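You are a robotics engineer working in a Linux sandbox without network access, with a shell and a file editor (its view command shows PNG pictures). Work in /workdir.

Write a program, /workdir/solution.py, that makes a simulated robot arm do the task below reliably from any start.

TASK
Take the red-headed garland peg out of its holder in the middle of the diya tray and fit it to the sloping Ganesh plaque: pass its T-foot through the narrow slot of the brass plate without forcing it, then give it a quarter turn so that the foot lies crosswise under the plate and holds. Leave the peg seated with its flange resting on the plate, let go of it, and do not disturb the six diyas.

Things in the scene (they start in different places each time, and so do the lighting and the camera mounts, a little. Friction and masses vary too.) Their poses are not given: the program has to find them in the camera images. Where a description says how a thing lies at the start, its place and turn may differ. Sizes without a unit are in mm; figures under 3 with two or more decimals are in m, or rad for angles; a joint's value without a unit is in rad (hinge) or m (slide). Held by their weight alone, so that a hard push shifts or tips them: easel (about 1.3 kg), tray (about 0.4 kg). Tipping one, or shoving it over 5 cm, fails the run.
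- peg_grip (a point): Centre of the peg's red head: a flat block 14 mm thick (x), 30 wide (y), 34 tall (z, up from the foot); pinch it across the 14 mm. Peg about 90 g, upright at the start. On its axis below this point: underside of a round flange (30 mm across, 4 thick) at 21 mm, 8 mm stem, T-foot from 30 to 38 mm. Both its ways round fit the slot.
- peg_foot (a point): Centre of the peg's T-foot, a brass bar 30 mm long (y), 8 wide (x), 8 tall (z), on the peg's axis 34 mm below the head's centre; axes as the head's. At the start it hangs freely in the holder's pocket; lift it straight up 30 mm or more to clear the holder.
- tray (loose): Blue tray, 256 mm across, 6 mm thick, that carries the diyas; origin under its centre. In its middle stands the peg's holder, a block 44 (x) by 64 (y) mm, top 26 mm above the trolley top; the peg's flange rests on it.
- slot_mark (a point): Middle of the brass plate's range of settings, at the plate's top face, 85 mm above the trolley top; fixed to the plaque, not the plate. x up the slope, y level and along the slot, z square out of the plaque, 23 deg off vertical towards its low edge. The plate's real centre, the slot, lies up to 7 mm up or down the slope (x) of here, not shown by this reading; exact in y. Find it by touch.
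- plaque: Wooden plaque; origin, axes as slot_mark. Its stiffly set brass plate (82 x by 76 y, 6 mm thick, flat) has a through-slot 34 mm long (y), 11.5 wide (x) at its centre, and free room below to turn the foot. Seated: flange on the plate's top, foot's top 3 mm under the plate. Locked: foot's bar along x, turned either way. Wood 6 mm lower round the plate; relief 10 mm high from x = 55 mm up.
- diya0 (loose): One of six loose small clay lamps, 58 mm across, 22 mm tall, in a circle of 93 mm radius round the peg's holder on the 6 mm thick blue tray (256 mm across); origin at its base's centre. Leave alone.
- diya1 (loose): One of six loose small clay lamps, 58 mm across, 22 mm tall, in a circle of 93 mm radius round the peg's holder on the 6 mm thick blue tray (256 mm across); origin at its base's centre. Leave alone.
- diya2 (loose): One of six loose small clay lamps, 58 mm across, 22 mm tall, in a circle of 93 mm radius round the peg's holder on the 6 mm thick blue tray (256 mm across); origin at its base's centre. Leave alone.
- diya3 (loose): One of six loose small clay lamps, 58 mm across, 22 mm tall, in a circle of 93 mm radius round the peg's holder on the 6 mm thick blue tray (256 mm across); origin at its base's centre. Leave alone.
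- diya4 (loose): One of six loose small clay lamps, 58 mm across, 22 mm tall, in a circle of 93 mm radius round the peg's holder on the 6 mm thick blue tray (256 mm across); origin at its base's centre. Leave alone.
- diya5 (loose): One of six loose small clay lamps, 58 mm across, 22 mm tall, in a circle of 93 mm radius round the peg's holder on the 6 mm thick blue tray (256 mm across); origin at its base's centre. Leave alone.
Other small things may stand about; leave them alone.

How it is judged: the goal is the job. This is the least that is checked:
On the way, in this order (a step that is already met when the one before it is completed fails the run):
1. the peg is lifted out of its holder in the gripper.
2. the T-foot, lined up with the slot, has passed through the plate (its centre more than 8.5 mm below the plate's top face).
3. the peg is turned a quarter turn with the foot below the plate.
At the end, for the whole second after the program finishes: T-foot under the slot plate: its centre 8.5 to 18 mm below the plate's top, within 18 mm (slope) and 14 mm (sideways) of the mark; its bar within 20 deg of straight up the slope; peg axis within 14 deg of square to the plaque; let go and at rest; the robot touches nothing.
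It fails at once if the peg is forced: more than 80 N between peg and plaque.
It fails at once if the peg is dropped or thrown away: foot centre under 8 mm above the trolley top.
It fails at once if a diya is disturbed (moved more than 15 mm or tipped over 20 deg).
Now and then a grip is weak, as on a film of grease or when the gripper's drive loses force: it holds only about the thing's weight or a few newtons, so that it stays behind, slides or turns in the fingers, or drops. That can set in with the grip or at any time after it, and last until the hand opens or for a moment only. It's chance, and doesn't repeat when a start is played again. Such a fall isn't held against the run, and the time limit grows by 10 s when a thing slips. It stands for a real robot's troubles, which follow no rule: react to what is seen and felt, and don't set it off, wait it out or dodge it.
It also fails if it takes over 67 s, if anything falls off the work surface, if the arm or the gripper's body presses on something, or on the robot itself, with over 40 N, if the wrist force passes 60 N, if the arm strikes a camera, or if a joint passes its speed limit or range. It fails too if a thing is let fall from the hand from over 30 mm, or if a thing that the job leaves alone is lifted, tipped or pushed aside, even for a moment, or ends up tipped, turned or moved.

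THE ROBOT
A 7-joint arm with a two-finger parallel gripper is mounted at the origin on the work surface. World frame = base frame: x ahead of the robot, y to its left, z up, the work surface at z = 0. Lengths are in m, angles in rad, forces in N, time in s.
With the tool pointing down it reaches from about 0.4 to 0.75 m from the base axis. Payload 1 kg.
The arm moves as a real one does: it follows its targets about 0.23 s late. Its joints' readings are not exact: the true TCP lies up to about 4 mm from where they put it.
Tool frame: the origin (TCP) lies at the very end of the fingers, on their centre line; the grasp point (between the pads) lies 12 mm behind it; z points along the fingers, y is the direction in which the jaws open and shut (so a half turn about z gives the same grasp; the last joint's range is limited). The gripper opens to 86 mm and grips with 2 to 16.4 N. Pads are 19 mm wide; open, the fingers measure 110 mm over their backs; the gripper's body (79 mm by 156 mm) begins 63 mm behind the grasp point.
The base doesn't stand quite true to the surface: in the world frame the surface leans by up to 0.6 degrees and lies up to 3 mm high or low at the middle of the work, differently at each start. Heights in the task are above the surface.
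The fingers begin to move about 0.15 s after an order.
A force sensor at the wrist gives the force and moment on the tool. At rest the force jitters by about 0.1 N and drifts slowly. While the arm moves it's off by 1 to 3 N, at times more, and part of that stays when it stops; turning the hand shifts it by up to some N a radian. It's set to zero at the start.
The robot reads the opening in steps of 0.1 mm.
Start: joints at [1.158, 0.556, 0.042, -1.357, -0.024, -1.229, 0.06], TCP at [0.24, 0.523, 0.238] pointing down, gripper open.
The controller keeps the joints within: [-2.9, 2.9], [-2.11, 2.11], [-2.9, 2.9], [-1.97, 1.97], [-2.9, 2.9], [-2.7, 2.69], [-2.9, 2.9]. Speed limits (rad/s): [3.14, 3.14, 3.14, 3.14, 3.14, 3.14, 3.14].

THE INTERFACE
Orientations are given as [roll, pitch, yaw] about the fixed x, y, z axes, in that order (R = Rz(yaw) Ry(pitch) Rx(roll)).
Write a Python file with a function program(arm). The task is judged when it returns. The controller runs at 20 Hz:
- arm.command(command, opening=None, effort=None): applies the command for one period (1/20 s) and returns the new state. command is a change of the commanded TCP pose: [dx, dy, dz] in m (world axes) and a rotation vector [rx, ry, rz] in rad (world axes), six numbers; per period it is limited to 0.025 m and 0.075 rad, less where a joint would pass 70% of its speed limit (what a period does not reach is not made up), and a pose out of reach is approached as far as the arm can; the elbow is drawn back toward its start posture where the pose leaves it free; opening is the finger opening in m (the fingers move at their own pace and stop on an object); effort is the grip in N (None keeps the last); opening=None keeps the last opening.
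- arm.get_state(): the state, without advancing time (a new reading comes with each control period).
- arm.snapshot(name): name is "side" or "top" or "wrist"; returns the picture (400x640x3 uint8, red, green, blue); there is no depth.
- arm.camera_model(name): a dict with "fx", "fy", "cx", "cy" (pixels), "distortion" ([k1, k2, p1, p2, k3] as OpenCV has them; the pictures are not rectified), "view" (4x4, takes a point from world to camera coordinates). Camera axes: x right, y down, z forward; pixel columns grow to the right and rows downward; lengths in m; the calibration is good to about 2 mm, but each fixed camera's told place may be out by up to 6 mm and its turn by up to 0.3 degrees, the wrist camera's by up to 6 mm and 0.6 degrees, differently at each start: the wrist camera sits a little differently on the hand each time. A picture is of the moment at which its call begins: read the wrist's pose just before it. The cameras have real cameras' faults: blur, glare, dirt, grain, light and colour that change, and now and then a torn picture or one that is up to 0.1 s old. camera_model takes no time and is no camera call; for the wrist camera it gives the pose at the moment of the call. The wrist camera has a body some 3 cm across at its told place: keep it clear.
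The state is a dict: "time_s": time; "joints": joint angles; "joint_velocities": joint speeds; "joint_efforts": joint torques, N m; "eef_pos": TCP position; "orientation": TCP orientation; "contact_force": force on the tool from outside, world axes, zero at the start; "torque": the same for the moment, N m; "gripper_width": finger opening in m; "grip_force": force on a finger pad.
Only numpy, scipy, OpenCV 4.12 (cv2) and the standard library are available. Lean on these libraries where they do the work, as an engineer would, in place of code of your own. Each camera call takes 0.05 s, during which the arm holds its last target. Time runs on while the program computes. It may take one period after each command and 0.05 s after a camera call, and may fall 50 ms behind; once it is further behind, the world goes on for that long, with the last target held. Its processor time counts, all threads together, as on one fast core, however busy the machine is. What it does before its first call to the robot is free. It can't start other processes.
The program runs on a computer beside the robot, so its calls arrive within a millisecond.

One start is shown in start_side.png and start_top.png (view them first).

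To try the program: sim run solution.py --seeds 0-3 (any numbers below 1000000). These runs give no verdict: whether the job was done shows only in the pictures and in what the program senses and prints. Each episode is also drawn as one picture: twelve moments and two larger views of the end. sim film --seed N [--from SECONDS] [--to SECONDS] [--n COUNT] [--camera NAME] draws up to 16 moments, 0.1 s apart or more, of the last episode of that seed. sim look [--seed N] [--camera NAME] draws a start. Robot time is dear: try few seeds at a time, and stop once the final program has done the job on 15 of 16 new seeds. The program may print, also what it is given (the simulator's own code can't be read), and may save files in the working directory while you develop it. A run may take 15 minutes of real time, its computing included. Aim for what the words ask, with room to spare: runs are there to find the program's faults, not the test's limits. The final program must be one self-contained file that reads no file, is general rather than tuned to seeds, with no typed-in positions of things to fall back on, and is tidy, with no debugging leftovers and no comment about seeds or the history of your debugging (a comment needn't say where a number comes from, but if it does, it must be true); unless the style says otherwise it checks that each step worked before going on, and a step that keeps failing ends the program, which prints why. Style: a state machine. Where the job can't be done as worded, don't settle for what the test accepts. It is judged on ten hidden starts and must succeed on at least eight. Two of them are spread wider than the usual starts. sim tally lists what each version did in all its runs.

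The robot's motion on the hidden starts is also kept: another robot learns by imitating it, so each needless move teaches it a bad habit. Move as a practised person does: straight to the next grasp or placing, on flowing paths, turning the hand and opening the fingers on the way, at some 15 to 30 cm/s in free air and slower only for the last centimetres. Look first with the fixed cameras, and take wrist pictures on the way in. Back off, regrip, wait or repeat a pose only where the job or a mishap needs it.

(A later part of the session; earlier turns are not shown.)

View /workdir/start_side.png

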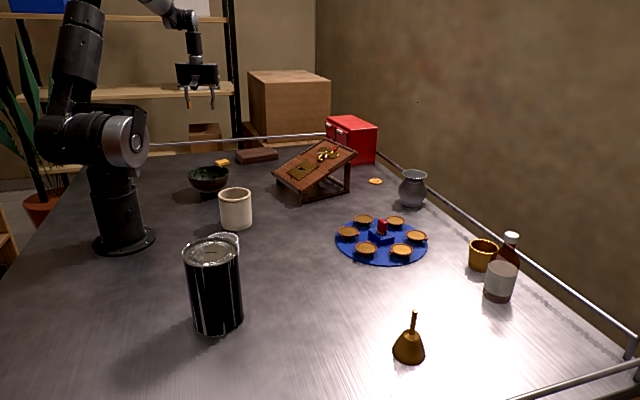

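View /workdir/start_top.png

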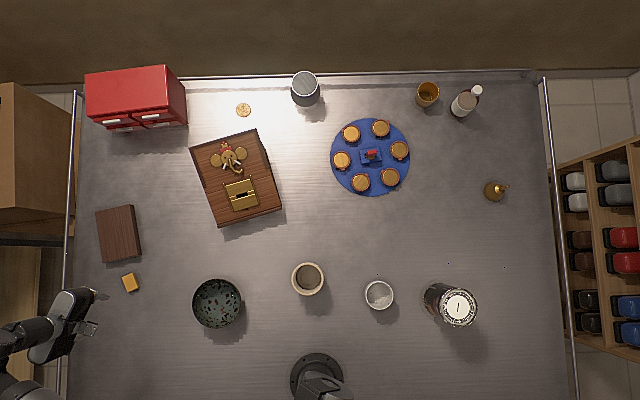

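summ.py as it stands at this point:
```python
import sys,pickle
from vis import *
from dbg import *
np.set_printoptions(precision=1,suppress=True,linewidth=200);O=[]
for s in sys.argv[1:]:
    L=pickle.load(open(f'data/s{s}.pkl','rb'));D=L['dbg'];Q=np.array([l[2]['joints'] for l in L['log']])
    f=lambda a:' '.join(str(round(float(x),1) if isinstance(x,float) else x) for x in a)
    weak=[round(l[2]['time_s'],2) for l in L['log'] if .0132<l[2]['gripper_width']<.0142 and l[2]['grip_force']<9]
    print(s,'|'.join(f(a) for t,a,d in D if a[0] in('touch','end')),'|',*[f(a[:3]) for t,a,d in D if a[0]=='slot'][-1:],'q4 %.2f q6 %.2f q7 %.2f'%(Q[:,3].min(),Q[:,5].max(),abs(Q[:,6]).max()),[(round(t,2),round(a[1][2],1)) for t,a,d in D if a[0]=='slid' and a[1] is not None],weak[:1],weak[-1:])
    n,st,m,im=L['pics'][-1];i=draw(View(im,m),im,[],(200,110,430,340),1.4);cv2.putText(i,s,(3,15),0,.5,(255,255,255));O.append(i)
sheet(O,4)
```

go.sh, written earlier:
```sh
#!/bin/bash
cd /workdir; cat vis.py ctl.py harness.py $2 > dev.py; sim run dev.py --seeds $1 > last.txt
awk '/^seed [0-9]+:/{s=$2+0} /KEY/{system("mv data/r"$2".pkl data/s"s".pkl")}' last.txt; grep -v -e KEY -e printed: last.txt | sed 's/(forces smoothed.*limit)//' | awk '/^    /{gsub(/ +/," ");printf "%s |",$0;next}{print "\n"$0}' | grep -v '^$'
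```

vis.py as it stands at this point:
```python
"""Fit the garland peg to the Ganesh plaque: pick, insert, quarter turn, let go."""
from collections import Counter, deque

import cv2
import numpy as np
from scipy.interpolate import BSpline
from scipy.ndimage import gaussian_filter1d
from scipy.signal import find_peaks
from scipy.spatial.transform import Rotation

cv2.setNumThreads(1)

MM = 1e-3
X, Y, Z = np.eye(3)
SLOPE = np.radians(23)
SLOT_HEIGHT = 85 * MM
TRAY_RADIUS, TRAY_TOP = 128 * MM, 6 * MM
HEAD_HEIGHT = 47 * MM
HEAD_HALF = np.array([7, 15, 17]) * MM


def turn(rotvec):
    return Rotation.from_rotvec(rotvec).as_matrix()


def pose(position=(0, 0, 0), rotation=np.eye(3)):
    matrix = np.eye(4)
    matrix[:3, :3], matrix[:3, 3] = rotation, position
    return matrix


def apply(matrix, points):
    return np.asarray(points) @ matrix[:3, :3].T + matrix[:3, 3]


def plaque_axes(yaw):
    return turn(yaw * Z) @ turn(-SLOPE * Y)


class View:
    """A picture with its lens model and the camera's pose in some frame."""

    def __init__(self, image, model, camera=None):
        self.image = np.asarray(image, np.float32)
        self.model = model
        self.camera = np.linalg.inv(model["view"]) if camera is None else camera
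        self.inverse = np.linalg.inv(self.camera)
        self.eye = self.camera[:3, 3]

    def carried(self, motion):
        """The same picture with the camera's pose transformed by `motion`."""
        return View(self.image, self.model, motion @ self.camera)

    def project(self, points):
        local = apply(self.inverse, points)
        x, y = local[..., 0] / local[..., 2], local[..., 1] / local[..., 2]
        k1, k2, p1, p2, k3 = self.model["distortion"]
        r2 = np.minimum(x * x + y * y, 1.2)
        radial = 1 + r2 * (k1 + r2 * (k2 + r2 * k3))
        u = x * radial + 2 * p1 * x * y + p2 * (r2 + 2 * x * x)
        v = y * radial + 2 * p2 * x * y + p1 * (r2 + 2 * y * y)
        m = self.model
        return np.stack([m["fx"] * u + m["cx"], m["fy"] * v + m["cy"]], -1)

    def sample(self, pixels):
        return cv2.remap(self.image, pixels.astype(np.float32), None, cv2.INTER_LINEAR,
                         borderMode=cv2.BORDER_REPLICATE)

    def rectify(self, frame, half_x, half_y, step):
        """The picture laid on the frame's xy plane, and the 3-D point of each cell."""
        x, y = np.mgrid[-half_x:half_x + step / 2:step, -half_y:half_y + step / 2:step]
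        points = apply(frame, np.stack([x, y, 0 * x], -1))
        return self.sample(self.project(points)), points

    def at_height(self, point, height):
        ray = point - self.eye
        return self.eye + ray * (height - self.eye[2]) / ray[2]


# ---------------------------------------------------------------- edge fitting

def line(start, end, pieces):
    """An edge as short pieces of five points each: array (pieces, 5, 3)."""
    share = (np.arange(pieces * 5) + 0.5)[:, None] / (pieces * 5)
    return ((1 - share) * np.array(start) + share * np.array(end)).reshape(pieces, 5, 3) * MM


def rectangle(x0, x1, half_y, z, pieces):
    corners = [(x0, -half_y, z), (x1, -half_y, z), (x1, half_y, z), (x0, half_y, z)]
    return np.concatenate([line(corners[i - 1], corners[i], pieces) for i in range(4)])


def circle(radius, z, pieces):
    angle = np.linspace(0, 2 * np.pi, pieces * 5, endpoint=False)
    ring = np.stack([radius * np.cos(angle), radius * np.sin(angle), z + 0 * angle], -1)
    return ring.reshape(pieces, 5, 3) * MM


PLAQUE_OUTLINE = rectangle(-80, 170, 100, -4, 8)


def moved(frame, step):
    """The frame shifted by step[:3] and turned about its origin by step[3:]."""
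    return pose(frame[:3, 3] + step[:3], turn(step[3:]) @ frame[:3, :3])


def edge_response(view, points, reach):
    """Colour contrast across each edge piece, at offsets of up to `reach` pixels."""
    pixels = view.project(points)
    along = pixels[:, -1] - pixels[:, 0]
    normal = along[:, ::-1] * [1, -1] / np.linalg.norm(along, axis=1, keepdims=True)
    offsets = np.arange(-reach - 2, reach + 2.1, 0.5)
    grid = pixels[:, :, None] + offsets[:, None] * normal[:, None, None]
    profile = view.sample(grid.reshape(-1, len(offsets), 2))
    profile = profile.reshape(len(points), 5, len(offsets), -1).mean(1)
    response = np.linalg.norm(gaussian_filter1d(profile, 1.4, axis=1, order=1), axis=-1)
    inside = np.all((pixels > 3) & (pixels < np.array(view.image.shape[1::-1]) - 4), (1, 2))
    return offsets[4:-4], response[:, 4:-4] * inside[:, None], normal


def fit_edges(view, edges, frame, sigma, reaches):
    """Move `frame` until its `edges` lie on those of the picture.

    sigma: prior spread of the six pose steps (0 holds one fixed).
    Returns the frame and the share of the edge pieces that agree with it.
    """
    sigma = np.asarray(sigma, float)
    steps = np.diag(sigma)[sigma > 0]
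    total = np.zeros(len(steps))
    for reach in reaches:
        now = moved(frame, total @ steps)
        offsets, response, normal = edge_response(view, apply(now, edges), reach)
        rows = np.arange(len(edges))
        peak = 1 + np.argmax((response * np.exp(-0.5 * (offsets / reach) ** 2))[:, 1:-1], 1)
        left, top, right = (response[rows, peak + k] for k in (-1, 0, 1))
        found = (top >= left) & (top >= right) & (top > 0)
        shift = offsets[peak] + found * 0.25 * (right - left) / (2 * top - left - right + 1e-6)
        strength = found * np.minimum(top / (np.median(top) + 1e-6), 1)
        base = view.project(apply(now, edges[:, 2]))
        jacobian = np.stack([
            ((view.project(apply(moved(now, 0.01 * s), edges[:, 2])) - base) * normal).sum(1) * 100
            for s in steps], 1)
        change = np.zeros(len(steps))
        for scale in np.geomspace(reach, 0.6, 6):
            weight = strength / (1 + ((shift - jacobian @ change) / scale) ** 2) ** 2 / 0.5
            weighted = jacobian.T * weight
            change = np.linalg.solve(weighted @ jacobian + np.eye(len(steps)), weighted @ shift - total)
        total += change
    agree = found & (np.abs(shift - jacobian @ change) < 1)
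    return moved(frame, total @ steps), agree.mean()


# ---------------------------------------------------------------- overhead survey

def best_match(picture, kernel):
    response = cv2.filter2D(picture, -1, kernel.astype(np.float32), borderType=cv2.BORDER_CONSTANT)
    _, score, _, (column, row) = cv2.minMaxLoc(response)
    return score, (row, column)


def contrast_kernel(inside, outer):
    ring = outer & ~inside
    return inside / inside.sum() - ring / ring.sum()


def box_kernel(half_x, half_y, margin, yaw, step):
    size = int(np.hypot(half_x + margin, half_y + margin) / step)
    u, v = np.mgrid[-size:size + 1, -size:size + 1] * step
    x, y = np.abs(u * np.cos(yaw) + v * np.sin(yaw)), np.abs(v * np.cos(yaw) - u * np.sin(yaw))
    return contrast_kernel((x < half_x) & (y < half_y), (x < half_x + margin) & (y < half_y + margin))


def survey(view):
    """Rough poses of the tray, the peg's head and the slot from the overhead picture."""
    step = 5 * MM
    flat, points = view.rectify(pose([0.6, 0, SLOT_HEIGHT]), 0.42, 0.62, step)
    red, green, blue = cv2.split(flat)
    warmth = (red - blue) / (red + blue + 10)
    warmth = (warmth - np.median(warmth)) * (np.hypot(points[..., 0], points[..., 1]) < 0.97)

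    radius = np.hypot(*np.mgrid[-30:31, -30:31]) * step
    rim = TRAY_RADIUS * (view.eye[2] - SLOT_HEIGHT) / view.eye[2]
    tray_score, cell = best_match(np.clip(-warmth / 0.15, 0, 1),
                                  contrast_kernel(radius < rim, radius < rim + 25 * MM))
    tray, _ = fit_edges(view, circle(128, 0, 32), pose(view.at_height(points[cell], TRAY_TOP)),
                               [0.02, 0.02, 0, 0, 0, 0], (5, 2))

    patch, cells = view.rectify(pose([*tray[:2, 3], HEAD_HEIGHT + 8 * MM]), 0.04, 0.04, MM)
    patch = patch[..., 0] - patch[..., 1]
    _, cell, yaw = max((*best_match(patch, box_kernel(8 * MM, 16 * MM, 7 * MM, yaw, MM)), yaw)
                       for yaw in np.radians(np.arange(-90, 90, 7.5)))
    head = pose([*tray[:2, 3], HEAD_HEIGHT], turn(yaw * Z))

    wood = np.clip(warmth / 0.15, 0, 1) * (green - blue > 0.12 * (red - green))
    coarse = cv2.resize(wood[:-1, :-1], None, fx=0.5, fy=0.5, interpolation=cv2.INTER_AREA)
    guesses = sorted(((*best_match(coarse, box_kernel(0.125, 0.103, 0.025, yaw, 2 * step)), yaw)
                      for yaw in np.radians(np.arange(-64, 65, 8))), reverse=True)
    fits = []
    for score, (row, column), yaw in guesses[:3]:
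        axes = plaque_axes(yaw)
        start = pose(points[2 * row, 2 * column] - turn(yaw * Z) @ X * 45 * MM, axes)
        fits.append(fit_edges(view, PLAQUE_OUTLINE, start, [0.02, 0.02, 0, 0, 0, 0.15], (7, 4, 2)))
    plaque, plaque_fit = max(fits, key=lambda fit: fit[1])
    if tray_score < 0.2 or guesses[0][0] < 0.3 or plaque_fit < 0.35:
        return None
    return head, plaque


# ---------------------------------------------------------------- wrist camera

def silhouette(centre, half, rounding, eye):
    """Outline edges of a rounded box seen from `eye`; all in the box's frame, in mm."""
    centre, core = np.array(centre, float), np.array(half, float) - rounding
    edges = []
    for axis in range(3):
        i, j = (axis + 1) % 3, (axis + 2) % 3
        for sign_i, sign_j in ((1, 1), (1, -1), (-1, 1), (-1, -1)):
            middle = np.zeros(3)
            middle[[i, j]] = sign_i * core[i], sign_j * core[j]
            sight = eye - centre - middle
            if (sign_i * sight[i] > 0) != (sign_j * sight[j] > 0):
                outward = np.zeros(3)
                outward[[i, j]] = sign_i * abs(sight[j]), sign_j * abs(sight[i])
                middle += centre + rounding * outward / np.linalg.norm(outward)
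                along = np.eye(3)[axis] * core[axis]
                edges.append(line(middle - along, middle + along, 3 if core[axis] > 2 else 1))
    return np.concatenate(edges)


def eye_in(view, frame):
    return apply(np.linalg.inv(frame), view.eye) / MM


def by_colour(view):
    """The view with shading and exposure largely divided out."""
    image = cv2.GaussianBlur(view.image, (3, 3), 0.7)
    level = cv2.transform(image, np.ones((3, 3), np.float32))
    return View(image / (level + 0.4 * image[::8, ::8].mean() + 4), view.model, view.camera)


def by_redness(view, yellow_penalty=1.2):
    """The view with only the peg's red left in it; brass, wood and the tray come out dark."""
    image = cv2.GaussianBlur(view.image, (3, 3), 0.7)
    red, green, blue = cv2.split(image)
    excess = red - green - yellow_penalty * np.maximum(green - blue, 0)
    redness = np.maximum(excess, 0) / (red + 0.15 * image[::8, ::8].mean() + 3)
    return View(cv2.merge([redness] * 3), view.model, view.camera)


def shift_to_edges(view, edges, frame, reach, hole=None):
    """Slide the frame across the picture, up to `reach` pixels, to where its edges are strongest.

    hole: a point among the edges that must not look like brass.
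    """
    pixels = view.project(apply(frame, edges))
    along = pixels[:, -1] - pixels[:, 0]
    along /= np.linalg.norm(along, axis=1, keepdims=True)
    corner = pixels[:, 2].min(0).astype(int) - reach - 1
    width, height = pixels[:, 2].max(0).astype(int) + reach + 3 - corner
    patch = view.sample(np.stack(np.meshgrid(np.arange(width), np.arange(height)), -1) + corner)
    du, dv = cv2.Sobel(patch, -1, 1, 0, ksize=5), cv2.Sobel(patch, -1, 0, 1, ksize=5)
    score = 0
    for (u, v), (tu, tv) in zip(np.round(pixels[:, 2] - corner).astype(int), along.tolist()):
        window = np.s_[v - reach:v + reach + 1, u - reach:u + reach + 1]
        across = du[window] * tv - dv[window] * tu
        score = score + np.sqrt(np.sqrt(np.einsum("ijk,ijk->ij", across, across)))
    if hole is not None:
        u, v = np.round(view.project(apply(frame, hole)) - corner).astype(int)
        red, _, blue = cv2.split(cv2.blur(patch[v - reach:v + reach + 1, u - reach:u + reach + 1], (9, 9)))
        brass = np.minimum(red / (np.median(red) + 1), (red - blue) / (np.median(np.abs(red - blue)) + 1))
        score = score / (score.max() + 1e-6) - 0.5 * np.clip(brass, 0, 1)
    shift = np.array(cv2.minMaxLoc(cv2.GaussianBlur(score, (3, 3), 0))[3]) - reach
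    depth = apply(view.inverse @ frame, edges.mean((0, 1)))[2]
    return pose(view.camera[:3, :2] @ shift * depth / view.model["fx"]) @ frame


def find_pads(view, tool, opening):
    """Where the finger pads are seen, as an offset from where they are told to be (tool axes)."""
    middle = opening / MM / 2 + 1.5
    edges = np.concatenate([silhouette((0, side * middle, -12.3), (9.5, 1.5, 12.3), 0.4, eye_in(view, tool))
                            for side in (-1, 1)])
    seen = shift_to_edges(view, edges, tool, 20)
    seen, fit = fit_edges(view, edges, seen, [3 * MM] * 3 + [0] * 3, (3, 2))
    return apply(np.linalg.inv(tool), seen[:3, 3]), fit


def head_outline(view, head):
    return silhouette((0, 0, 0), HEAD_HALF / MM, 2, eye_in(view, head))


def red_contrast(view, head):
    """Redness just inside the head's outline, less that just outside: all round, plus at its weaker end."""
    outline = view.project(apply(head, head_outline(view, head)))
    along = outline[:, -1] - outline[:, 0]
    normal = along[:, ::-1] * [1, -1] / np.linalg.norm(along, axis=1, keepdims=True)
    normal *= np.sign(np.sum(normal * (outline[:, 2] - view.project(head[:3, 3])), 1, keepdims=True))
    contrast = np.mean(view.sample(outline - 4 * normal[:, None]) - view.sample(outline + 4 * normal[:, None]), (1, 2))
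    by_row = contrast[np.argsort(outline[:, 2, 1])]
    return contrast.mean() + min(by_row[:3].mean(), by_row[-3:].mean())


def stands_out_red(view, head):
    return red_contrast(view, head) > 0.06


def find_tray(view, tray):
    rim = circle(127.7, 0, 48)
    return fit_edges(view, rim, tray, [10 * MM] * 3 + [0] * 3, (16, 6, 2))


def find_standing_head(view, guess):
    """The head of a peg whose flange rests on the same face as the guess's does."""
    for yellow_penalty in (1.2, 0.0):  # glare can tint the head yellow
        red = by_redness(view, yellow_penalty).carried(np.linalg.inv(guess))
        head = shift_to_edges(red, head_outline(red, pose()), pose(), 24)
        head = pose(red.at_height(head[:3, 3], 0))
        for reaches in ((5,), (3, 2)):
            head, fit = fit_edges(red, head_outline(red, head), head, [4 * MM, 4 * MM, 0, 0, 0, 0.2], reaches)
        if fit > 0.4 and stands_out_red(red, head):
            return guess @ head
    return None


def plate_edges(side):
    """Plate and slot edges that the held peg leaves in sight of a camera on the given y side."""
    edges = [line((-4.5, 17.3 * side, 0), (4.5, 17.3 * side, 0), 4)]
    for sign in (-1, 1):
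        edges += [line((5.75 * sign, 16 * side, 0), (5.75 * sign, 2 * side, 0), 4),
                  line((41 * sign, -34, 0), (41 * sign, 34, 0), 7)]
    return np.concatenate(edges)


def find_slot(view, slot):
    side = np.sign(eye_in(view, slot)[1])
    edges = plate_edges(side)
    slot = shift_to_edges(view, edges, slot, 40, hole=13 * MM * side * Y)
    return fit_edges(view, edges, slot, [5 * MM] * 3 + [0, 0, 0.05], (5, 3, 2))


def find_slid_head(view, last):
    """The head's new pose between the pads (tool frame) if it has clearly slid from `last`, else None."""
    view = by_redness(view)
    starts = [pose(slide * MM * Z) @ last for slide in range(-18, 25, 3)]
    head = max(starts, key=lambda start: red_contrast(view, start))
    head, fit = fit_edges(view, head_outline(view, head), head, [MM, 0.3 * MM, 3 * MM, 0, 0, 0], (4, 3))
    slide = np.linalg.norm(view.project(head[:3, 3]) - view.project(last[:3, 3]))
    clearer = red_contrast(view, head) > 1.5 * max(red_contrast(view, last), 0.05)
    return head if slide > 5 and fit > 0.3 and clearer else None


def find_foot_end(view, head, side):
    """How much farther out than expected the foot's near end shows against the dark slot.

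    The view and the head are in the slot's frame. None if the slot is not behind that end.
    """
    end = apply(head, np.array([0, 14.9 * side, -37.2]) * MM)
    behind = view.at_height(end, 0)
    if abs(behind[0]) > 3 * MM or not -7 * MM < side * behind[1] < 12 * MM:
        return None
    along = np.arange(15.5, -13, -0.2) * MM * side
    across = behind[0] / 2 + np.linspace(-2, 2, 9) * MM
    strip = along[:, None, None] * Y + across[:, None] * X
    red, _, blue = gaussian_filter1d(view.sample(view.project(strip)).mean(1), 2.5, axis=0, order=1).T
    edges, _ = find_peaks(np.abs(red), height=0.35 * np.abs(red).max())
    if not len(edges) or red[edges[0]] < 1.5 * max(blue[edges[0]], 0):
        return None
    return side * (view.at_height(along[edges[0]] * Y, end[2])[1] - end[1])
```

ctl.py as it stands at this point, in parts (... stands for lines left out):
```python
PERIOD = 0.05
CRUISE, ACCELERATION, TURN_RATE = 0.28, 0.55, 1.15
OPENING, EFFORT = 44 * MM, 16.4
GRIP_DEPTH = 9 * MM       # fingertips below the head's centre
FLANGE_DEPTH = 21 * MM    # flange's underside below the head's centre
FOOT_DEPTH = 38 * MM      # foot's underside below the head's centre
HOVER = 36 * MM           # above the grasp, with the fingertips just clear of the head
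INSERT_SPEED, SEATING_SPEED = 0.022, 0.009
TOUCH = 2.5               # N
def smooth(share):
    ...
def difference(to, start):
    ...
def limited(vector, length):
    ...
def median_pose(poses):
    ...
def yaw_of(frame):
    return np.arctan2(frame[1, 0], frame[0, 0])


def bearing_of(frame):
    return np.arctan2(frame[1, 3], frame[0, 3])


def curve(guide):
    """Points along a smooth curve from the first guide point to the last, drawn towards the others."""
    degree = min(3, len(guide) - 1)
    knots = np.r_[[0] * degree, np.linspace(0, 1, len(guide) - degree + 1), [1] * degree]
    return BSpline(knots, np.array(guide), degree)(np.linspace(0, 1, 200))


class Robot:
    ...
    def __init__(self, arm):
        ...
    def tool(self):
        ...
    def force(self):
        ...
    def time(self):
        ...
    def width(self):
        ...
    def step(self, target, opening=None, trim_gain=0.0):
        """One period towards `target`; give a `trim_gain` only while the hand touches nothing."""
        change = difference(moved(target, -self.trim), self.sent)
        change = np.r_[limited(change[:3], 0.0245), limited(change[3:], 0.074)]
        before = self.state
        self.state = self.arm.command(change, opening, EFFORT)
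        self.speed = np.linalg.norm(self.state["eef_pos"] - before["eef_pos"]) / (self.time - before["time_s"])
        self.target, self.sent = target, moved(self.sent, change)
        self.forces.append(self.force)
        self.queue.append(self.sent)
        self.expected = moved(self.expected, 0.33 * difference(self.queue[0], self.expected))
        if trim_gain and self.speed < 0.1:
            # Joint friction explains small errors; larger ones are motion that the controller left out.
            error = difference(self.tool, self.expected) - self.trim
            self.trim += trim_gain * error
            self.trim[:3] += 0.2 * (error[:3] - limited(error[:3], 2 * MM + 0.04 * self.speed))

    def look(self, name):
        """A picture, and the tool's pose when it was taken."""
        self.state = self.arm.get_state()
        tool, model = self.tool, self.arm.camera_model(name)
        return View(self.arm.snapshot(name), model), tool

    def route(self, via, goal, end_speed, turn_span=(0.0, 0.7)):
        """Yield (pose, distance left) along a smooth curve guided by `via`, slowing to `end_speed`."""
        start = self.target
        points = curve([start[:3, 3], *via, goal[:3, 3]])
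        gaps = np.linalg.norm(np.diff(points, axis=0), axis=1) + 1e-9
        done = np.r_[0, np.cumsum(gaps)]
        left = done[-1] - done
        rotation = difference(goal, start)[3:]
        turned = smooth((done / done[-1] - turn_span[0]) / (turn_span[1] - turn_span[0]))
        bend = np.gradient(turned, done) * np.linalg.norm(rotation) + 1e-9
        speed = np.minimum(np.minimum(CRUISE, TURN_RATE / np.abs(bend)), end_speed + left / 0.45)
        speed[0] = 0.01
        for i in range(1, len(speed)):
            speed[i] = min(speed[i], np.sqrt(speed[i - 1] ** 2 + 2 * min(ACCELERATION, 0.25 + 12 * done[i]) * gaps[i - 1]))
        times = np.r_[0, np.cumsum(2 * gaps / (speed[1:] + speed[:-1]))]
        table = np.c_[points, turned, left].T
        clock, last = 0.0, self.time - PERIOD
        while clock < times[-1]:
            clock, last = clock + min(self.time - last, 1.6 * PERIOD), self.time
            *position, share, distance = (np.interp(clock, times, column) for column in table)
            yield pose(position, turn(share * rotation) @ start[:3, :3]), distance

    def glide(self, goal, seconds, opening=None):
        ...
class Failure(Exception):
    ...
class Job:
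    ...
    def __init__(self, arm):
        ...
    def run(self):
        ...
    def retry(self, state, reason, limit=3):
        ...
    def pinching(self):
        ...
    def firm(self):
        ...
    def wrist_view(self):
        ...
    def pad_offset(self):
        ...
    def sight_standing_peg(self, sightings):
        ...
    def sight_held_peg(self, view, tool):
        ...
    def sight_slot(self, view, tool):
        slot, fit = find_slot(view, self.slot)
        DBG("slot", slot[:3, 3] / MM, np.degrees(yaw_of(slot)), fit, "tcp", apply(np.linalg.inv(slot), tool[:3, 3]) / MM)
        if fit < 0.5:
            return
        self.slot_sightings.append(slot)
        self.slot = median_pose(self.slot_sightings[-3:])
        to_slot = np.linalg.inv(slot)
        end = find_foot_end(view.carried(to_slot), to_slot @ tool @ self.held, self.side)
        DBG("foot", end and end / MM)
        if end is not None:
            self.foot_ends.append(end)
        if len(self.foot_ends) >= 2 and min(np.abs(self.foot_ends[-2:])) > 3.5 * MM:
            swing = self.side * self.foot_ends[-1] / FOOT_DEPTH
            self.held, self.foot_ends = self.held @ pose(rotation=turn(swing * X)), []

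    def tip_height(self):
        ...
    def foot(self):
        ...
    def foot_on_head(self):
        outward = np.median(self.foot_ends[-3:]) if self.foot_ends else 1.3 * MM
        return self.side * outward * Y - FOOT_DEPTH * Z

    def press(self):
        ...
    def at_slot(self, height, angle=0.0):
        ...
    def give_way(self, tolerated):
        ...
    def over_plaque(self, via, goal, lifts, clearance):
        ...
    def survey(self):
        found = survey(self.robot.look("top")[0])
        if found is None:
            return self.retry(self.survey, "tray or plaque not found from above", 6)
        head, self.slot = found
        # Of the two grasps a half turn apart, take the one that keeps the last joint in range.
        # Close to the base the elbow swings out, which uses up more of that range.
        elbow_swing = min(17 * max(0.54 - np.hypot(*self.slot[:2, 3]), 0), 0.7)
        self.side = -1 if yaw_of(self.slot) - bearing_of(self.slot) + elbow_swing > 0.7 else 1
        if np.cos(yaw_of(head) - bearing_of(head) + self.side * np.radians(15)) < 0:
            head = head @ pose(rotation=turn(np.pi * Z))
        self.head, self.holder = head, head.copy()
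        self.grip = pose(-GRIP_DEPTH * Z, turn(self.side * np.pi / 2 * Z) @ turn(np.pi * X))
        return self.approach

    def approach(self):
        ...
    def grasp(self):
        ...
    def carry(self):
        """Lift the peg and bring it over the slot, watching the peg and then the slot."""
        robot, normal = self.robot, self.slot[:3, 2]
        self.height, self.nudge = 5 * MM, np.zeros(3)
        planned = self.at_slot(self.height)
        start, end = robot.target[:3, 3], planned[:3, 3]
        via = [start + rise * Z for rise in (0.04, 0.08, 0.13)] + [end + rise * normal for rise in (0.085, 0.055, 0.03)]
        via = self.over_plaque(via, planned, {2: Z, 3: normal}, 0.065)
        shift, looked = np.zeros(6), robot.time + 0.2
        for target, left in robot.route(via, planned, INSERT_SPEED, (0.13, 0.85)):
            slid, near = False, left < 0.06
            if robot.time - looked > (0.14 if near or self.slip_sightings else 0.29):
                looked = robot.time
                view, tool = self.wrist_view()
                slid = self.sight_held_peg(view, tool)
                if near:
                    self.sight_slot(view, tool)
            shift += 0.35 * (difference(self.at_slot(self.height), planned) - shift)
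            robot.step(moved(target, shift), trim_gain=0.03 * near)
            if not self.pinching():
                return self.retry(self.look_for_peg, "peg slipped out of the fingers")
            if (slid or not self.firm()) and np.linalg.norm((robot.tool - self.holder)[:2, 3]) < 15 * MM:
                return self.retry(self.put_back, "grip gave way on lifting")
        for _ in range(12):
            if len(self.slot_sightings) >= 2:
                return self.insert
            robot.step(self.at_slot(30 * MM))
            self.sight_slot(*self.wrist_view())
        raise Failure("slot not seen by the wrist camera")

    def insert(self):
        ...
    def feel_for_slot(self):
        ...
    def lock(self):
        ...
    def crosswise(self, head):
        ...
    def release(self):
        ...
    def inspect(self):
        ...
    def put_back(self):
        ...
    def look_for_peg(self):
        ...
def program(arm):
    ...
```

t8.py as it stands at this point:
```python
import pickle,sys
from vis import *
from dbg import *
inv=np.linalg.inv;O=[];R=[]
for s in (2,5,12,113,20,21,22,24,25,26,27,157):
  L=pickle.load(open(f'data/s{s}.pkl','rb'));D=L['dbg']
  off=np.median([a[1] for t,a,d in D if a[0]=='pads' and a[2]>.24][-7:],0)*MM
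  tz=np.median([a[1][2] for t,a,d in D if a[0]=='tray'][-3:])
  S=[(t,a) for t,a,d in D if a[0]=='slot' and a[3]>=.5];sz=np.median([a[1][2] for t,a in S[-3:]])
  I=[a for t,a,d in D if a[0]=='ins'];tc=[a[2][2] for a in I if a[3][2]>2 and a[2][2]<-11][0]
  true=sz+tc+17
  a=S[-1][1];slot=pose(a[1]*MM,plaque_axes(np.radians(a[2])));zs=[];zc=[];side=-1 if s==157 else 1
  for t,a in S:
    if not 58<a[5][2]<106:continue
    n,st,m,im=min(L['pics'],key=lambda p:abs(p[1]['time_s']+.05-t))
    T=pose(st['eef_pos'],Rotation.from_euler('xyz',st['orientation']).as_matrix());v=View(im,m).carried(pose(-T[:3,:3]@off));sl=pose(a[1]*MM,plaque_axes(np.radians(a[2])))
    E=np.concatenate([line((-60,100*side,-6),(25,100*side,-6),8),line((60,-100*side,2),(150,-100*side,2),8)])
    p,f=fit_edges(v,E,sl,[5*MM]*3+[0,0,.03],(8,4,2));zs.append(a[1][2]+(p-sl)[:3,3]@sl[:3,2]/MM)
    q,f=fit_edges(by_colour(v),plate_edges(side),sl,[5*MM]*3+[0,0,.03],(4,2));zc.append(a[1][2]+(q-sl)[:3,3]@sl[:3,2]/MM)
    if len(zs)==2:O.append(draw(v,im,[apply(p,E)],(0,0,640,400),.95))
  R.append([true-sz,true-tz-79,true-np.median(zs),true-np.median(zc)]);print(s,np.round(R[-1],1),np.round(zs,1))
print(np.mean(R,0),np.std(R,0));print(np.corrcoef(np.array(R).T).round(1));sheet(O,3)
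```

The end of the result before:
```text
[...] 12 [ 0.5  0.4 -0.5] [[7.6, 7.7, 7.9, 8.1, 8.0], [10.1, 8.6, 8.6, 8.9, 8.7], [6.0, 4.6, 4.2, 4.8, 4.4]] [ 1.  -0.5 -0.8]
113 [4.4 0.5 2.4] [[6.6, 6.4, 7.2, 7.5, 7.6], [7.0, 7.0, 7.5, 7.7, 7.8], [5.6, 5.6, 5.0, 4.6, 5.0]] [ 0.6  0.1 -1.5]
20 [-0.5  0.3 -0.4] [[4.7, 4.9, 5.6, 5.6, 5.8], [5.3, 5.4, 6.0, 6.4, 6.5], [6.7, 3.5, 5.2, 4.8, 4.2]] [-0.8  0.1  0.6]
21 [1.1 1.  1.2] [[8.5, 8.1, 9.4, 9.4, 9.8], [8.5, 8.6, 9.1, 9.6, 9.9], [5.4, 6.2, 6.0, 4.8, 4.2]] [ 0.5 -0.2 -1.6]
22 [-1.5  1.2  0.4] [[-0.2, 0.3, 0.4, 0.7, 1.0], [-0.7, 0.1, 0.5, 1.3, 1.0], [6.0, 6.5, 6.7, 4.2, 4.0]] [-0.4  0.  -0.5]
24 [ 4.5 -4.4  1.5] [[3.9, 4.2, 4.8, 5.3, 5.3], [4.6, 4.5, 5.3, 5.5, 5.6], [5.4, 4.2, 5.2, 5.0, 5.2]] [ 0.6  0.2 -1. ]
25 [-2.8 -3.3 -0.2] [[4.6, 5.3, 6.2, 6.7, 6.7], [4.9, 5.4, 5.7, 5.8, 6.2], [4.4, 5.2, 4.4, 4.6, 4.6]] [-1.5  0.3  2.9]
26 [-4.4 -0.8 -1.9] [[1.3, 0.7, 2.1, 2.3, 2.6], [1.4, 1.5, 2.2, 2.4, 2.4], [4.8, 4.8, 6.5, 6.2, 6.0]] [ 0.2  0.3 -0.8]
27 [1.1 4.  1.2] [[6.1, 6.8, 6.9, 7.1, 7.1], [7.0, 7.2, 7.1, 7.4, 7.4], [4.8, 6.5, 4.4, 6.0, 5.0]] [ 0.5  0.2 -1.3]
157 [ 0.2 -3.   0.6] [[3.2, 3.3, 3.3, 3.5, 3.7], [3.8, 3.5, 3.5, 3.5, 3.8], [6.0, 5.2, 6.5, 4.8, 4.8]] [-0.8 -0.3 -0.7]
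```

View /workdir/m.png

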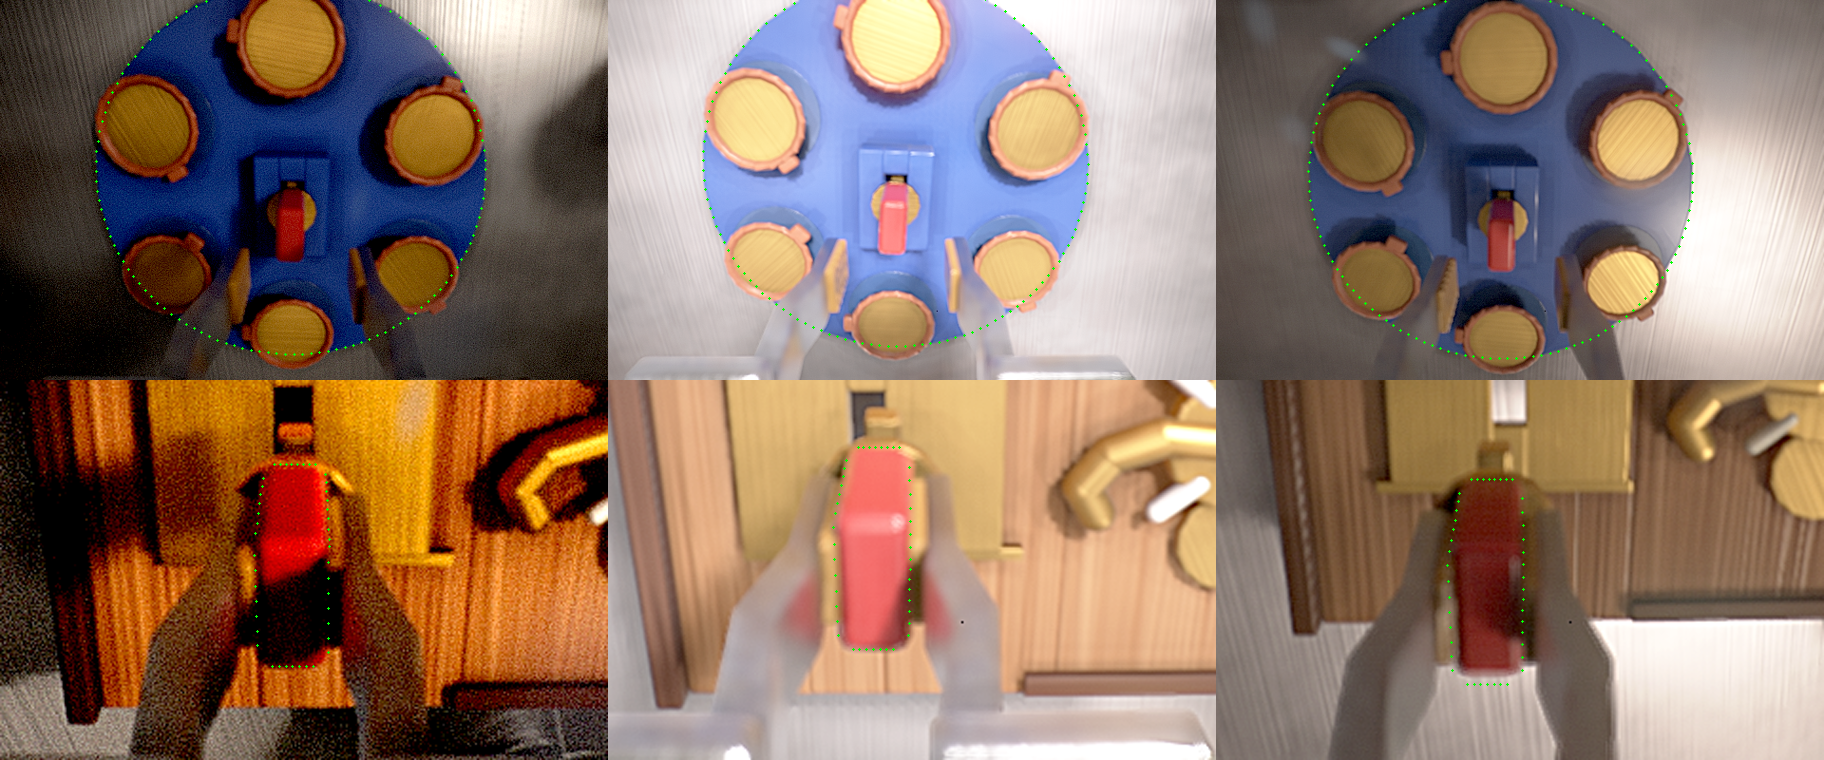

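```bash
cd /workdir; cat > ed.py <<'E'
def rep(s,a,b):
    assert s.count(a)==1,(s.count(a),a);return s.replace(a,b)
E
python3 - <<'E'
from ed import rep
s=open('vis.py').read()
s=rep(s,'''    tray, _ = fit_edges(view, circle(128, 0, 32), pose(view.at_height(points[cell], TRAY_TOP)),
                               [0.02, 0.02, 0, 0, 0, 0], (5, 2))''','''    tray = shift_to_edges(view, TRAY_RIM, pose(view.at_height(points[cell], TRAY_TOP)), 26)
    tray, _ = fit_edges(view, TRAY_RIM, pose(view.at_height(tray[:3, 3], TRAY_TOP)), [0.01, 0.01, 0, 0, 0, 0], (2,))''')
s=rep(s,"PLAQUE_OUTLINE = rectangle(-80, 170, 100, -4, 8)\n","PLAQUE_OUTLINE = rectangle(-80, 170, 100, -4, 8)\nTRAY_RIM = circle(127.7, 0, 48)\n")
s=rep(s,"    rim = circle(127.7, 0, 48)\n    return fit_edges(view, rim,","    return fit_edges(view, TRAY_RIM,")
s=rep(s,"tray_score < 0.2","tray_score < 0.12")
a=s.index("def plate_edges");b=s.index("def find_slid_head")
s=s[:a]+'''def find_slot(view, guess, side):
    """The slot's pose, from the edges that the held peg leaves in sight on the camera's side; or None."""
    opening = [line((-4.5, 17 * side, 0), (4.5, 17 * side, 0), 4)]
    opening += [line((x, 16 * side, 0), (x, 2 * side, 0), 4) for x in (-5.75, 5.75)]
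    plate = np.concatenate(opening + [line((x, -34, 0), (x, 34, 0), 7) for x in (-41, 41)])
    spread = [5 * MM] * 3 + [0, 0, 0.05]
    slot = shift_to_edges(view, plate, guess, 40, hole=13 * MM * side * Y)
    slot, fit = fit_edges(view, plate, slot, spread, (5, 2))
    # The plaque's long sides are further apart than the plate's and give a better distance.
    plaque = np.concatenate(opening + [line((-60, 100 * side, -6), (25, 100 * side, -6), 8),
                                       line((60, -100 * side, -1.5), (150, -100 * side, -1.5), 8)])
    refined, refined_fit = fit_edges(view, plaque, slot, spread, (12, 5, 2))
    if refined_fit > 0.6 and fit > 0.3:
        return refined
    return slot if fit > 0.6 else None


'''+s[b:]
s=rep(s,'''    edges, _ = find_peaks(np.abs(red), height=0.35 * np.abs(red).max())
    if not len(edges) or red[edges[0]] < 1.5 * max(blue[edges[0]], 0):''','''    change = np.hypot(red, blue)
    edges, _ = find_peaks(change, height=0.35 * change.max())
    if not len(edges) or (red - blue)[edges[0]] < 0.15 * change[edges[0]]:''')
s=rep(s,"shows against the dark slot","shows against the open slot")
open('vis.py','w').write(s)

s=open('ctl.py').read()
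s=rep(s,'''        slot, fit = find_slot(view, self.slot)
        DBG("slot", slot[:3, 3] / MM, np.degrees(yaw_of(slot)), fit, "tcp", apply(np.linalg.inv(slot), tool[:3, 3]) / MM)
        if fit < 0.5:
            return
''','''        hidden_by_peg = self.side * apply(np.linalg.inv(self.slot), tool[:3, 3])[1] > 30 * MM
        slot = None if hidden_by_peg else find_slot(view, self.slot, self.side)
        if slot is None:
            return
        DBG("slot", slot[:3, 3] / MM, np.degrees(yaw_of(slot)), 1, "tcp", apply(np.linalg.inv(slot), tool[:3, 3]) / MM)
''')
s=rep(s,"self.slot_sightings[-3:]","self.slot_sightings[-5:]")
s=rep(s,"outward = np.median(self.foot_ends[-3:]) if self.foot_ends else 1.3 * MM","outward = np.median(self.foot_ends[-3:]) - 0.4 * MM if self.foot_ends else 0.8 * MM")
s=rep(s,"        rotation = difference(goal, start)[3:]\n","""        yaw = unwound_yaw(goal) - unwound_yaw(start)
        tilt = difference(goal, pose(rotation=turn(yaw * Z)) @ start)[3:]
""")
s=rep(s,"np.linalg.norm(rotation)","np.linalg.norm(tilt + yaw * Z)")
s=rep(s,"turn(share * rotation) @","turn(share * tilt) @ turn(share * yaw * Z) @")
s=rep(s,"def curve(guide)",'''def unwound_yaw(tool):
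    """The tool's yaw counted as the last joint turns, within a half turn of the arm's own bearing."""
    return bearing_of(tool) + (yaw_of(tool) - bearing_of(tool) + np.pi) % (2 * np.pi) - np.pi


def curve(guide)''')
s=rep(s,'''min(17 * max(0.54 - np.hypot(*self.slot[:2, 3]), 0), 0.7)
        self.side = -1 if yaw_of(self.slot) - bearing_of(self.slot) + elbow_swing > 0.7 else 1''','''np.clip(12 * (0.575 - np.hypot(*self.slot[:2, 3])), 0, 1.1)
        self.side = -1 if 1.65 * (yaw_of(self.slot) - bearing_of(self.slot)) + elbow_swing > 1.05 else 1''')
s=rep(s,"np.radians(15)","np.radians(25)")
a=s.index("        if trim_gain and self.speed");b=s.index("    def look(self")
s=s[:a]+'''        error = difference(self.tool, self.expected) - self.trim
        if np.linalg.norm(error[:3] + self.trim[:3]) > 0.09:
            raise Failure("the arm cannot reach the pose asked of it")
        if trim_gain:
            # Friction and lag explain small errors; larger ones are motion that the controller left out.
            small = np.r_[limited(error[:3], 2 * MM + 0.04 * self.speed), limited(error[3:], 0.012 + 0.2 * self.speed)]
            self.trim += trim_gain * small * (self.speed < 0.1) + np.repeat([0.25, 0.1], 3) * (error - small)

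'''+s[b:]
s=rep(s,"trim_gain=0.03 * near","trim_gain=0.04 * (left < 0.15)")
open('ctl.py','w').write(s)
E
cat > t8.py <<'E'
import pickle,sys,time
from vis import *
inv=np.linalg.inv;np.set_printoptions(precision=1,suppress=True,linewidth=200)
for s in (2,5,12,113,20,21,22,23,24,25,26,27,157):
  L=pickle.load(open(f'data/s{s}.pkl','rb'));D=L['dbg'];n,st,m,im=L['pics'][0];h0,p0=survey(View(im,m))
  if s==23:print(h0[:3,3],h0[:2,0]);continue
  off=np.median([a[1] for t,a,d in D if a[0]=='pads' and a[2]>.24][-7:],0)*MM
  S=[(t,a) for t,a,d in D if a[0]=='slot' and a[3]>=.5];so=np.median([a[1] for t,a in S[-3:]],0);old=pose(so*MM,plaque_axes(np.radians(S[-1][1][2])))
  tc=[a[2][2] for t,a,d in D if a[0]=='ins' and a[3][2]>2 and a[2][2]<-11][0];side=-1 if s==157 else 1;R=[];F=[]
  t0,h=[(t,a[1]) for t,a,d in D if a[0]=='held'][0];held=pose(h*MM,(turn(side*Z*np.pi/2)@turn(X*np.pi)).T)
  for t,a in S:
    if a[5][1]*side>30:continue
    n,st,m,im=min(L['pics'],key=lambda p:abs(p[1]['time_s']+.05-t))
    T=pose(st['eef_pos'],Rotation.from_euler('xyz',st['orientation']).as_matrix());v=View(im,m).carried(pose(-T[:3,:3]@off));t=time.process_time();sl=find_slot(v,p0,side);t=time.process_time()-t
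    R.append([np.nan]*3 if sl is None else (inv(old)@sl)[:3,3]/MM-[0,0,tc+17])
    if sl is not None:F.append(find_foot_end(v.carried(inv(sl)),inv(sl)@T@held,side))
  hd=[a for t,a,d in D if a[0]=='head' and t<t0][-1]
  print(s,'top err',h0[:2,3]/MM-hd[1][:2],round((np.degrees(np.arctan2(h0[1,0],h0[0,0]))-hd[2]+90)%180-90),p0[:2,3]/MM-so[:2],*np.array(R).T[:,:8],np.array([f/MM for f in F if f]),'%.3f'%t)
E
python3 t8.py
```

```text
2 top err [8.4 0.9] -7 [7.7 3.7] [-0.2 -0.1  0.   0.  -0.4  0.5  0.2 -0.1] [ 0.6 -0.3  0.2  0.1  1.6  1.7  1.3  0.4] [0.5 0.  0.7 1.  1.5 1.1 3.7 1.4] [1.6 1.5] 0.018
5 top err [3.5 1.4] -3 [-5.3 -0. ] [-0.4 -0.2 -0.3  0.1 -0.1  0.2  0.   0.3] [0.1 0.2 0.2 0.9 0.1 0.8 0.  0.8] [1.2 1.1 0.9 2.6 0.9 2.6 0.9 2.9] [0.8 0.8 0.9 0.9 0.7 0.8] 0.014
12 top err [4.6 0.8] 1 [ 6.1 -1.3] [-0.4 -0.1  0.1  0.1 -0.2 -0.2  0.1] [-1.8 -0.4 -0.  -0.1  0.1 -0.2  0.3] [4.4 7.2 7.9 7.4 7.9 7.4 8.6] [1.9 1.7 1.8 1.9] 0.014
113 top err [6.6 0.3] 0 [22.3  3.6] [-1.3  nan -0.8 -0.6 -0.1  0.2  nan -0.1] [ 0.5  nan -0.5 -0.7  0.1  0.7  nan  0.3] [-0.6  nan -1.7 -1.5  0.9  2.5  nan  1.5] [1.3] 0.013
20 top err [ 2.5 -6.1] -5 [ 17.5 -10.5] [-0.9 -0.7 -0.3 -0.   0.3  0.3  0.1] [-1.5 -0.6  0.2  0.9  1.1  0.9  0.7] [-1.6 -1.2  0.7  2.4  2.8  2.3  1.2] [0.7 0.7 0.8] 0.014
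21 top err [7.4 2.6] 3 [12.5  2.8] [0.4 0.3 0.1 0.3 0.3 0.3 0.3] [0.3 0.9 0.6 0.8 0.7 0.6 0.8] [-0.8  0.3  0.1  0.2  0.2 -0.2  0.1] [1.2 1.3] 0.008
22 top err [ 0.6 -4.1] -6 [ 4.4 -4.4] [-0.2  0.1 -0.1  0.1  0.2  0.4] [-0.5  1.1  1.1  1.1  0.6  0.8] [-2.3  2.  -0.3 -0.5  1.9  2.6] [0.9 0.8] 0.008
[ 0.7 -0.1  0. ] [1. 0.]
24 top err [-2.9  9.4] 4 [1. 4.] [-0.6 -0.7 -0.5 -0.3  0.4 -0.7  0.1 -0. ] [-0.3 -1.2 -1.3 -1.3  0.5  0.3 -0.4 -0.4] [6.  1.3 1.6 1.7 6.8 5.9 3.6 3.8] [1.7 1.7 1.6] 0.011
25 top err [-3.7 -0.8] -2 [-5.9 -3.9] [-1.  -0.7 -0.4 -0.2 -0.4  0.   0. ] [-0.5 -0.3  0.  -6.6  0.1  0.3  0.3] [-2.4 -1.9 -1.9 -1.7 -3.2 -1.9 -1.8] [0.3 0.4] 0.011
26 top err [-5.1 -0.5] 1 [13.1  3.3] [-1.2 -0.8 -0.5 -0.3 -0.1 -0.   0.   0.1] [-0.4  1.5  0.2  0.2  0.1  0.2  0.4  0.3] [-1.  -0.3  0.8  1.   0.9  0.8  0.8  0.8] [1.1 1.1 1.2 1. ] 0.012
27 top err [ 8.  -2.1] 3 [ 1. -4.] [ 0.1  0.2  0.3  0.2 -0.8 -0.9  0.3] [ 0.3  0.3  0.6  0.5  0.5 -1.2  0.5] [ 4.1 -0.9  0.1 -0.4  0.  -0.1 -0.4] [1.1] 0.011
157 top err [ 2.1 -8.1] 0 [ 3.4 -8.9] [-1.2 -0.7 -0.5 -0.3 -0.1 -0.1 -0.   0.3] [-0.7 -0.3 -0.4 -0.3 -0.5 -0.3 -0.3 -1.2] [2.4 2.8 2.7 2.5 3.1 2.8 2.8 5.1] [1.3 1.3 1.2 1.1 1.1] 0.012
```

```bash
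cd /workdir; sed -i 's/rectangle(-80, 170, 100/rectangle(-86, 164, 100/; s/@ X \* 45 \* MM/@ X * 39 * MM/' vis.py; ./go.sh 23,123,149,28-36 | grep -v drawn; python3 summ.py 23 123 149 28 29 30 31 32 33 34 35 36
```

View /workdir/m.png

```text
seed 23: ran (14.9 s)
  peaks : {'wrist_N': 8.55, 'joint_speed': 0.33}
 0.0 s survey | 0.0 s approach | 4.0 s grasp | 5.0 s carry | 8.3 s insert | 10.6 s lock | 12.5 s release | 13.4 s inspect | Peg seated, locked and let go. |
seed 123: ran (18.2 s)
  peaks : {'wrist_N': 9.4, 'joint_speed': 0.62}
 0.0 s survey | 0.0 s approach | 4.7 s grasp | 5.7 s carry | grip gave way on lifting | 5.9 s put_back | 6.6 s approach | 7.0 s grasp | 8.1 s carry | 10.9 s insert | 13.8 s lock | 15.8 s release | 16.7 s inspect | Peg seated, locked and let go. |
seed 149: ran (17.0 s)
  peaks : {'wrist_N': 11.38, 'joint_speed': 0.58}
 0.0 s survey | 0.0 s approach | 3.8 s grasp | 4.8 s carry | 8.0 s insert | foot landed on the plate | 9.9 s feel_for_slot | 11.4 s insert | 12.6 s lock | 14.5 s release | 15.4 s inspect | Peg seated, locked and let go. |
seed 28: ran (15.6 s)
  peaks : {'wrist_N': 9.42, 'joint_speed': 0.41}
 0.0 s survey | 0.0 s approach | 4.4 s grasp | 5.5 s carry | 9.8 s insert | 11.3 s lock | 13.2 s release | 14.2 s inspect | Peg seated, locked and let go. |
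seed 29: ran (17.1 s)
  peaks : {'wrist_N': 5.21, 'joint_speed': 0.33}
 0.0 s survey | 0.0 s approach | 4.2 s grasp | 5.2 s carry | grip gave way on lifting | 5.6 s put_back | 6.2 s approach | 6.5 s grasp | 7.6 s carry | 10.8 s insert | 12.8 s lock | 14.7 s release | 15.7 s inspect | Peg seated, locked and let go. |
seed 30: ran (14.7 s)
  peaks : {'wrist_N': 6.31, 'joint_speed': 0.32}
 0.0 s survey | 0.0 s approach | 3.8 s grasp | 4.8 s carry | 8.2 s insert | 10.4 s lock | 12.3 s release | 13.2 s inspect | Peg seated, locked and let go. |
seed 31: ran (13.9 s)
  peaks : {'wrist_N': 7.73, 'joint_speed': 0.44}
 0.0 s survey | 0.0 s approach | 3.0 s grasp | 4.0 s carry | 7.2 s insert | 9.6 s lock | 11.4 s release | 12.4 s inspect | Peg seated, locked and let go. |
seed 32: ran (13.55 s)
  peaks : {'wrist_N': 6.88, 'joint_speed': 0.47}
 0.0 s survey | 0.0 s approach | 2.5 s grasp | 3.6 s carry | 7.2 s insert | 9.2 s lock | 11.2 s release | 12.1 s inspect | Peg seated, locked and let go. |
seed 33: ran (13.6 s)
  peaks : {'wrist_N': 9.67, 'joint_speed': 0.35}
 0.0 s survey | 0.0 s approach | 3.1 s grasp | 4.2 s carry | 7.0 s insert | 9.2 s lock | 11.2 s release | 12.1 s inspect | Stopped: peg is not seated in the middle of the slot |
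seed 34: ran (5.75 s)
  peaks : {'wrist_N': 1.41, 'joint_speed': 0.69}
 0.0 s survey | 0.0 s approach | Stopped: the arm cannot reach the pose asked of it |
seed 35: ran (15.7 s)
  peaks : {'wrist_N': 8.76, 'joint_speed': 0.35}
 0.0 s survey | 0.0 s approach | 3.8 s grasp | 4.8 s carry | 8.9 s insert | 11.4 s lock | 13.3 s release | 14.2 s inspect | Stopped: peg is not seated in the middle of the slot |
seed 36: ran (14.7 s)
  peaks : {'wrist_N': 4.36, 'joint_speed': 0.38}
 0.0 s survey | 0.0 s approach | 3.9 s grasp | 4.9 s carry | 8.1 s insert | 10.4 s lock | 12.3 s release | 13.2 s inspect | Peg seated, locked and let go. |
12 run
23 touch [  0.7   0.5 -20.2] 9.9 8 [  0.    0.5 -38. ]|end -0.5 -1.7 -91.3 | slot [562.2 262.1  88.4] -13.5 q4 -1.69 q6 -0.46 q7 1.65 [] [] []
123 touch [ -0.8   0.1 -20. ] 9.6 20 [ -0.   -1.7 -38. ]|end 3.1 -0.6 91.0 | slot [ 459.9 -166.4   89.3] -10.7 q4 -1.97 q6 -0.45 q7 2.43 [] [5.9] [6.4]
149 touch [-0.2 -0.8 -3.1] 26.7 20 [ -0.   -0.6 -38. ]|touch [  2.3   0.8 -19.7] 10.0 0 [ -0.   -0.6 -38. ]|end 3.4 1.1 -90.0 | slot [451.7 172.3  88.8] 8.3 q4 -1.97 q6 -0.39 q7 2.21 [] [] []
28 touch [ -0.1  -0.7 -17.5] 12.4 0 [  0.    0.8 -38. ]|end -2.3 -1.4 -86.8 | slot [558.6 296.8  86.3] -16.7 q4 -1.77 q6 -0.54 q7 2.56 [] [] []
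29 touch [  1.   -0.9 -18. ] 10.6 9 [  0.    0.8 -38. ]|end 0.4 0.9 -90.3 | slot [642.7 105.8  85.9] -7.3 q4 -1.71 q6 -0.38 q7 1.82 [] [] []
30 touch [ -0.2   1.  -19.2] 11.0 11 [  0.    0.7 -38. ]|end -1.2 -1.1 -89.8 | slot [541.7 245.9  81.5] 3.6 q4 -1.88 q6 -0.29 q7 1.25 [] [] []
31 touch [  1.   -0.2 -18.8] 11.4 12 [  0.    1.4 -38. ]|end -0.3 -0.2 -87.7 | slot [ 590.8 -162.8   85.5] -0.9 q4 -1.83 q6 -0.34 q7 2.00 [] [] []
32 touch [  0.6   0.3 -17.5] 12.3 11 [  0.    0.8 -38. ]|end 1.9 0.7 -90.5 | slot [ 555.2 -142.6   89.6] -6.4 q4 -1.92 q6 -0.28 q7 1.95 [] [] []
33 touch [  1.    0.  -18.6] 11.4 10 [  0.   0. -38.]|end -11.3 -0.5 -93.6 | slot [ 617.6 -165.2   86.4] -6.9 q4 -1.74 q6 -0.36 q7 1.79 [] [] []
34  | q4 -1.75 q6 -1.04 q7 0.48 [] [] []
35 touch [  1.   -0.6 -19.5] 9.2 12 [ -0.   -0.2 -38. ]|end -15.8 2.6 90.3 | slot [ 586.6 -316.2   83.7] 15.6 q4 -1.66 q6 -0.59 q7 1.70 [] [] []
36 touch [  0.3  -0.5 -21.5] 8.1 8 [  0.    0.7 -38. ]|end -0.0 -0.5 -90.1 | slot [671.4 182.9  83.1] -3.4 q4 -1.74 q6 -0.47 q7 2.20 [] [] []
```

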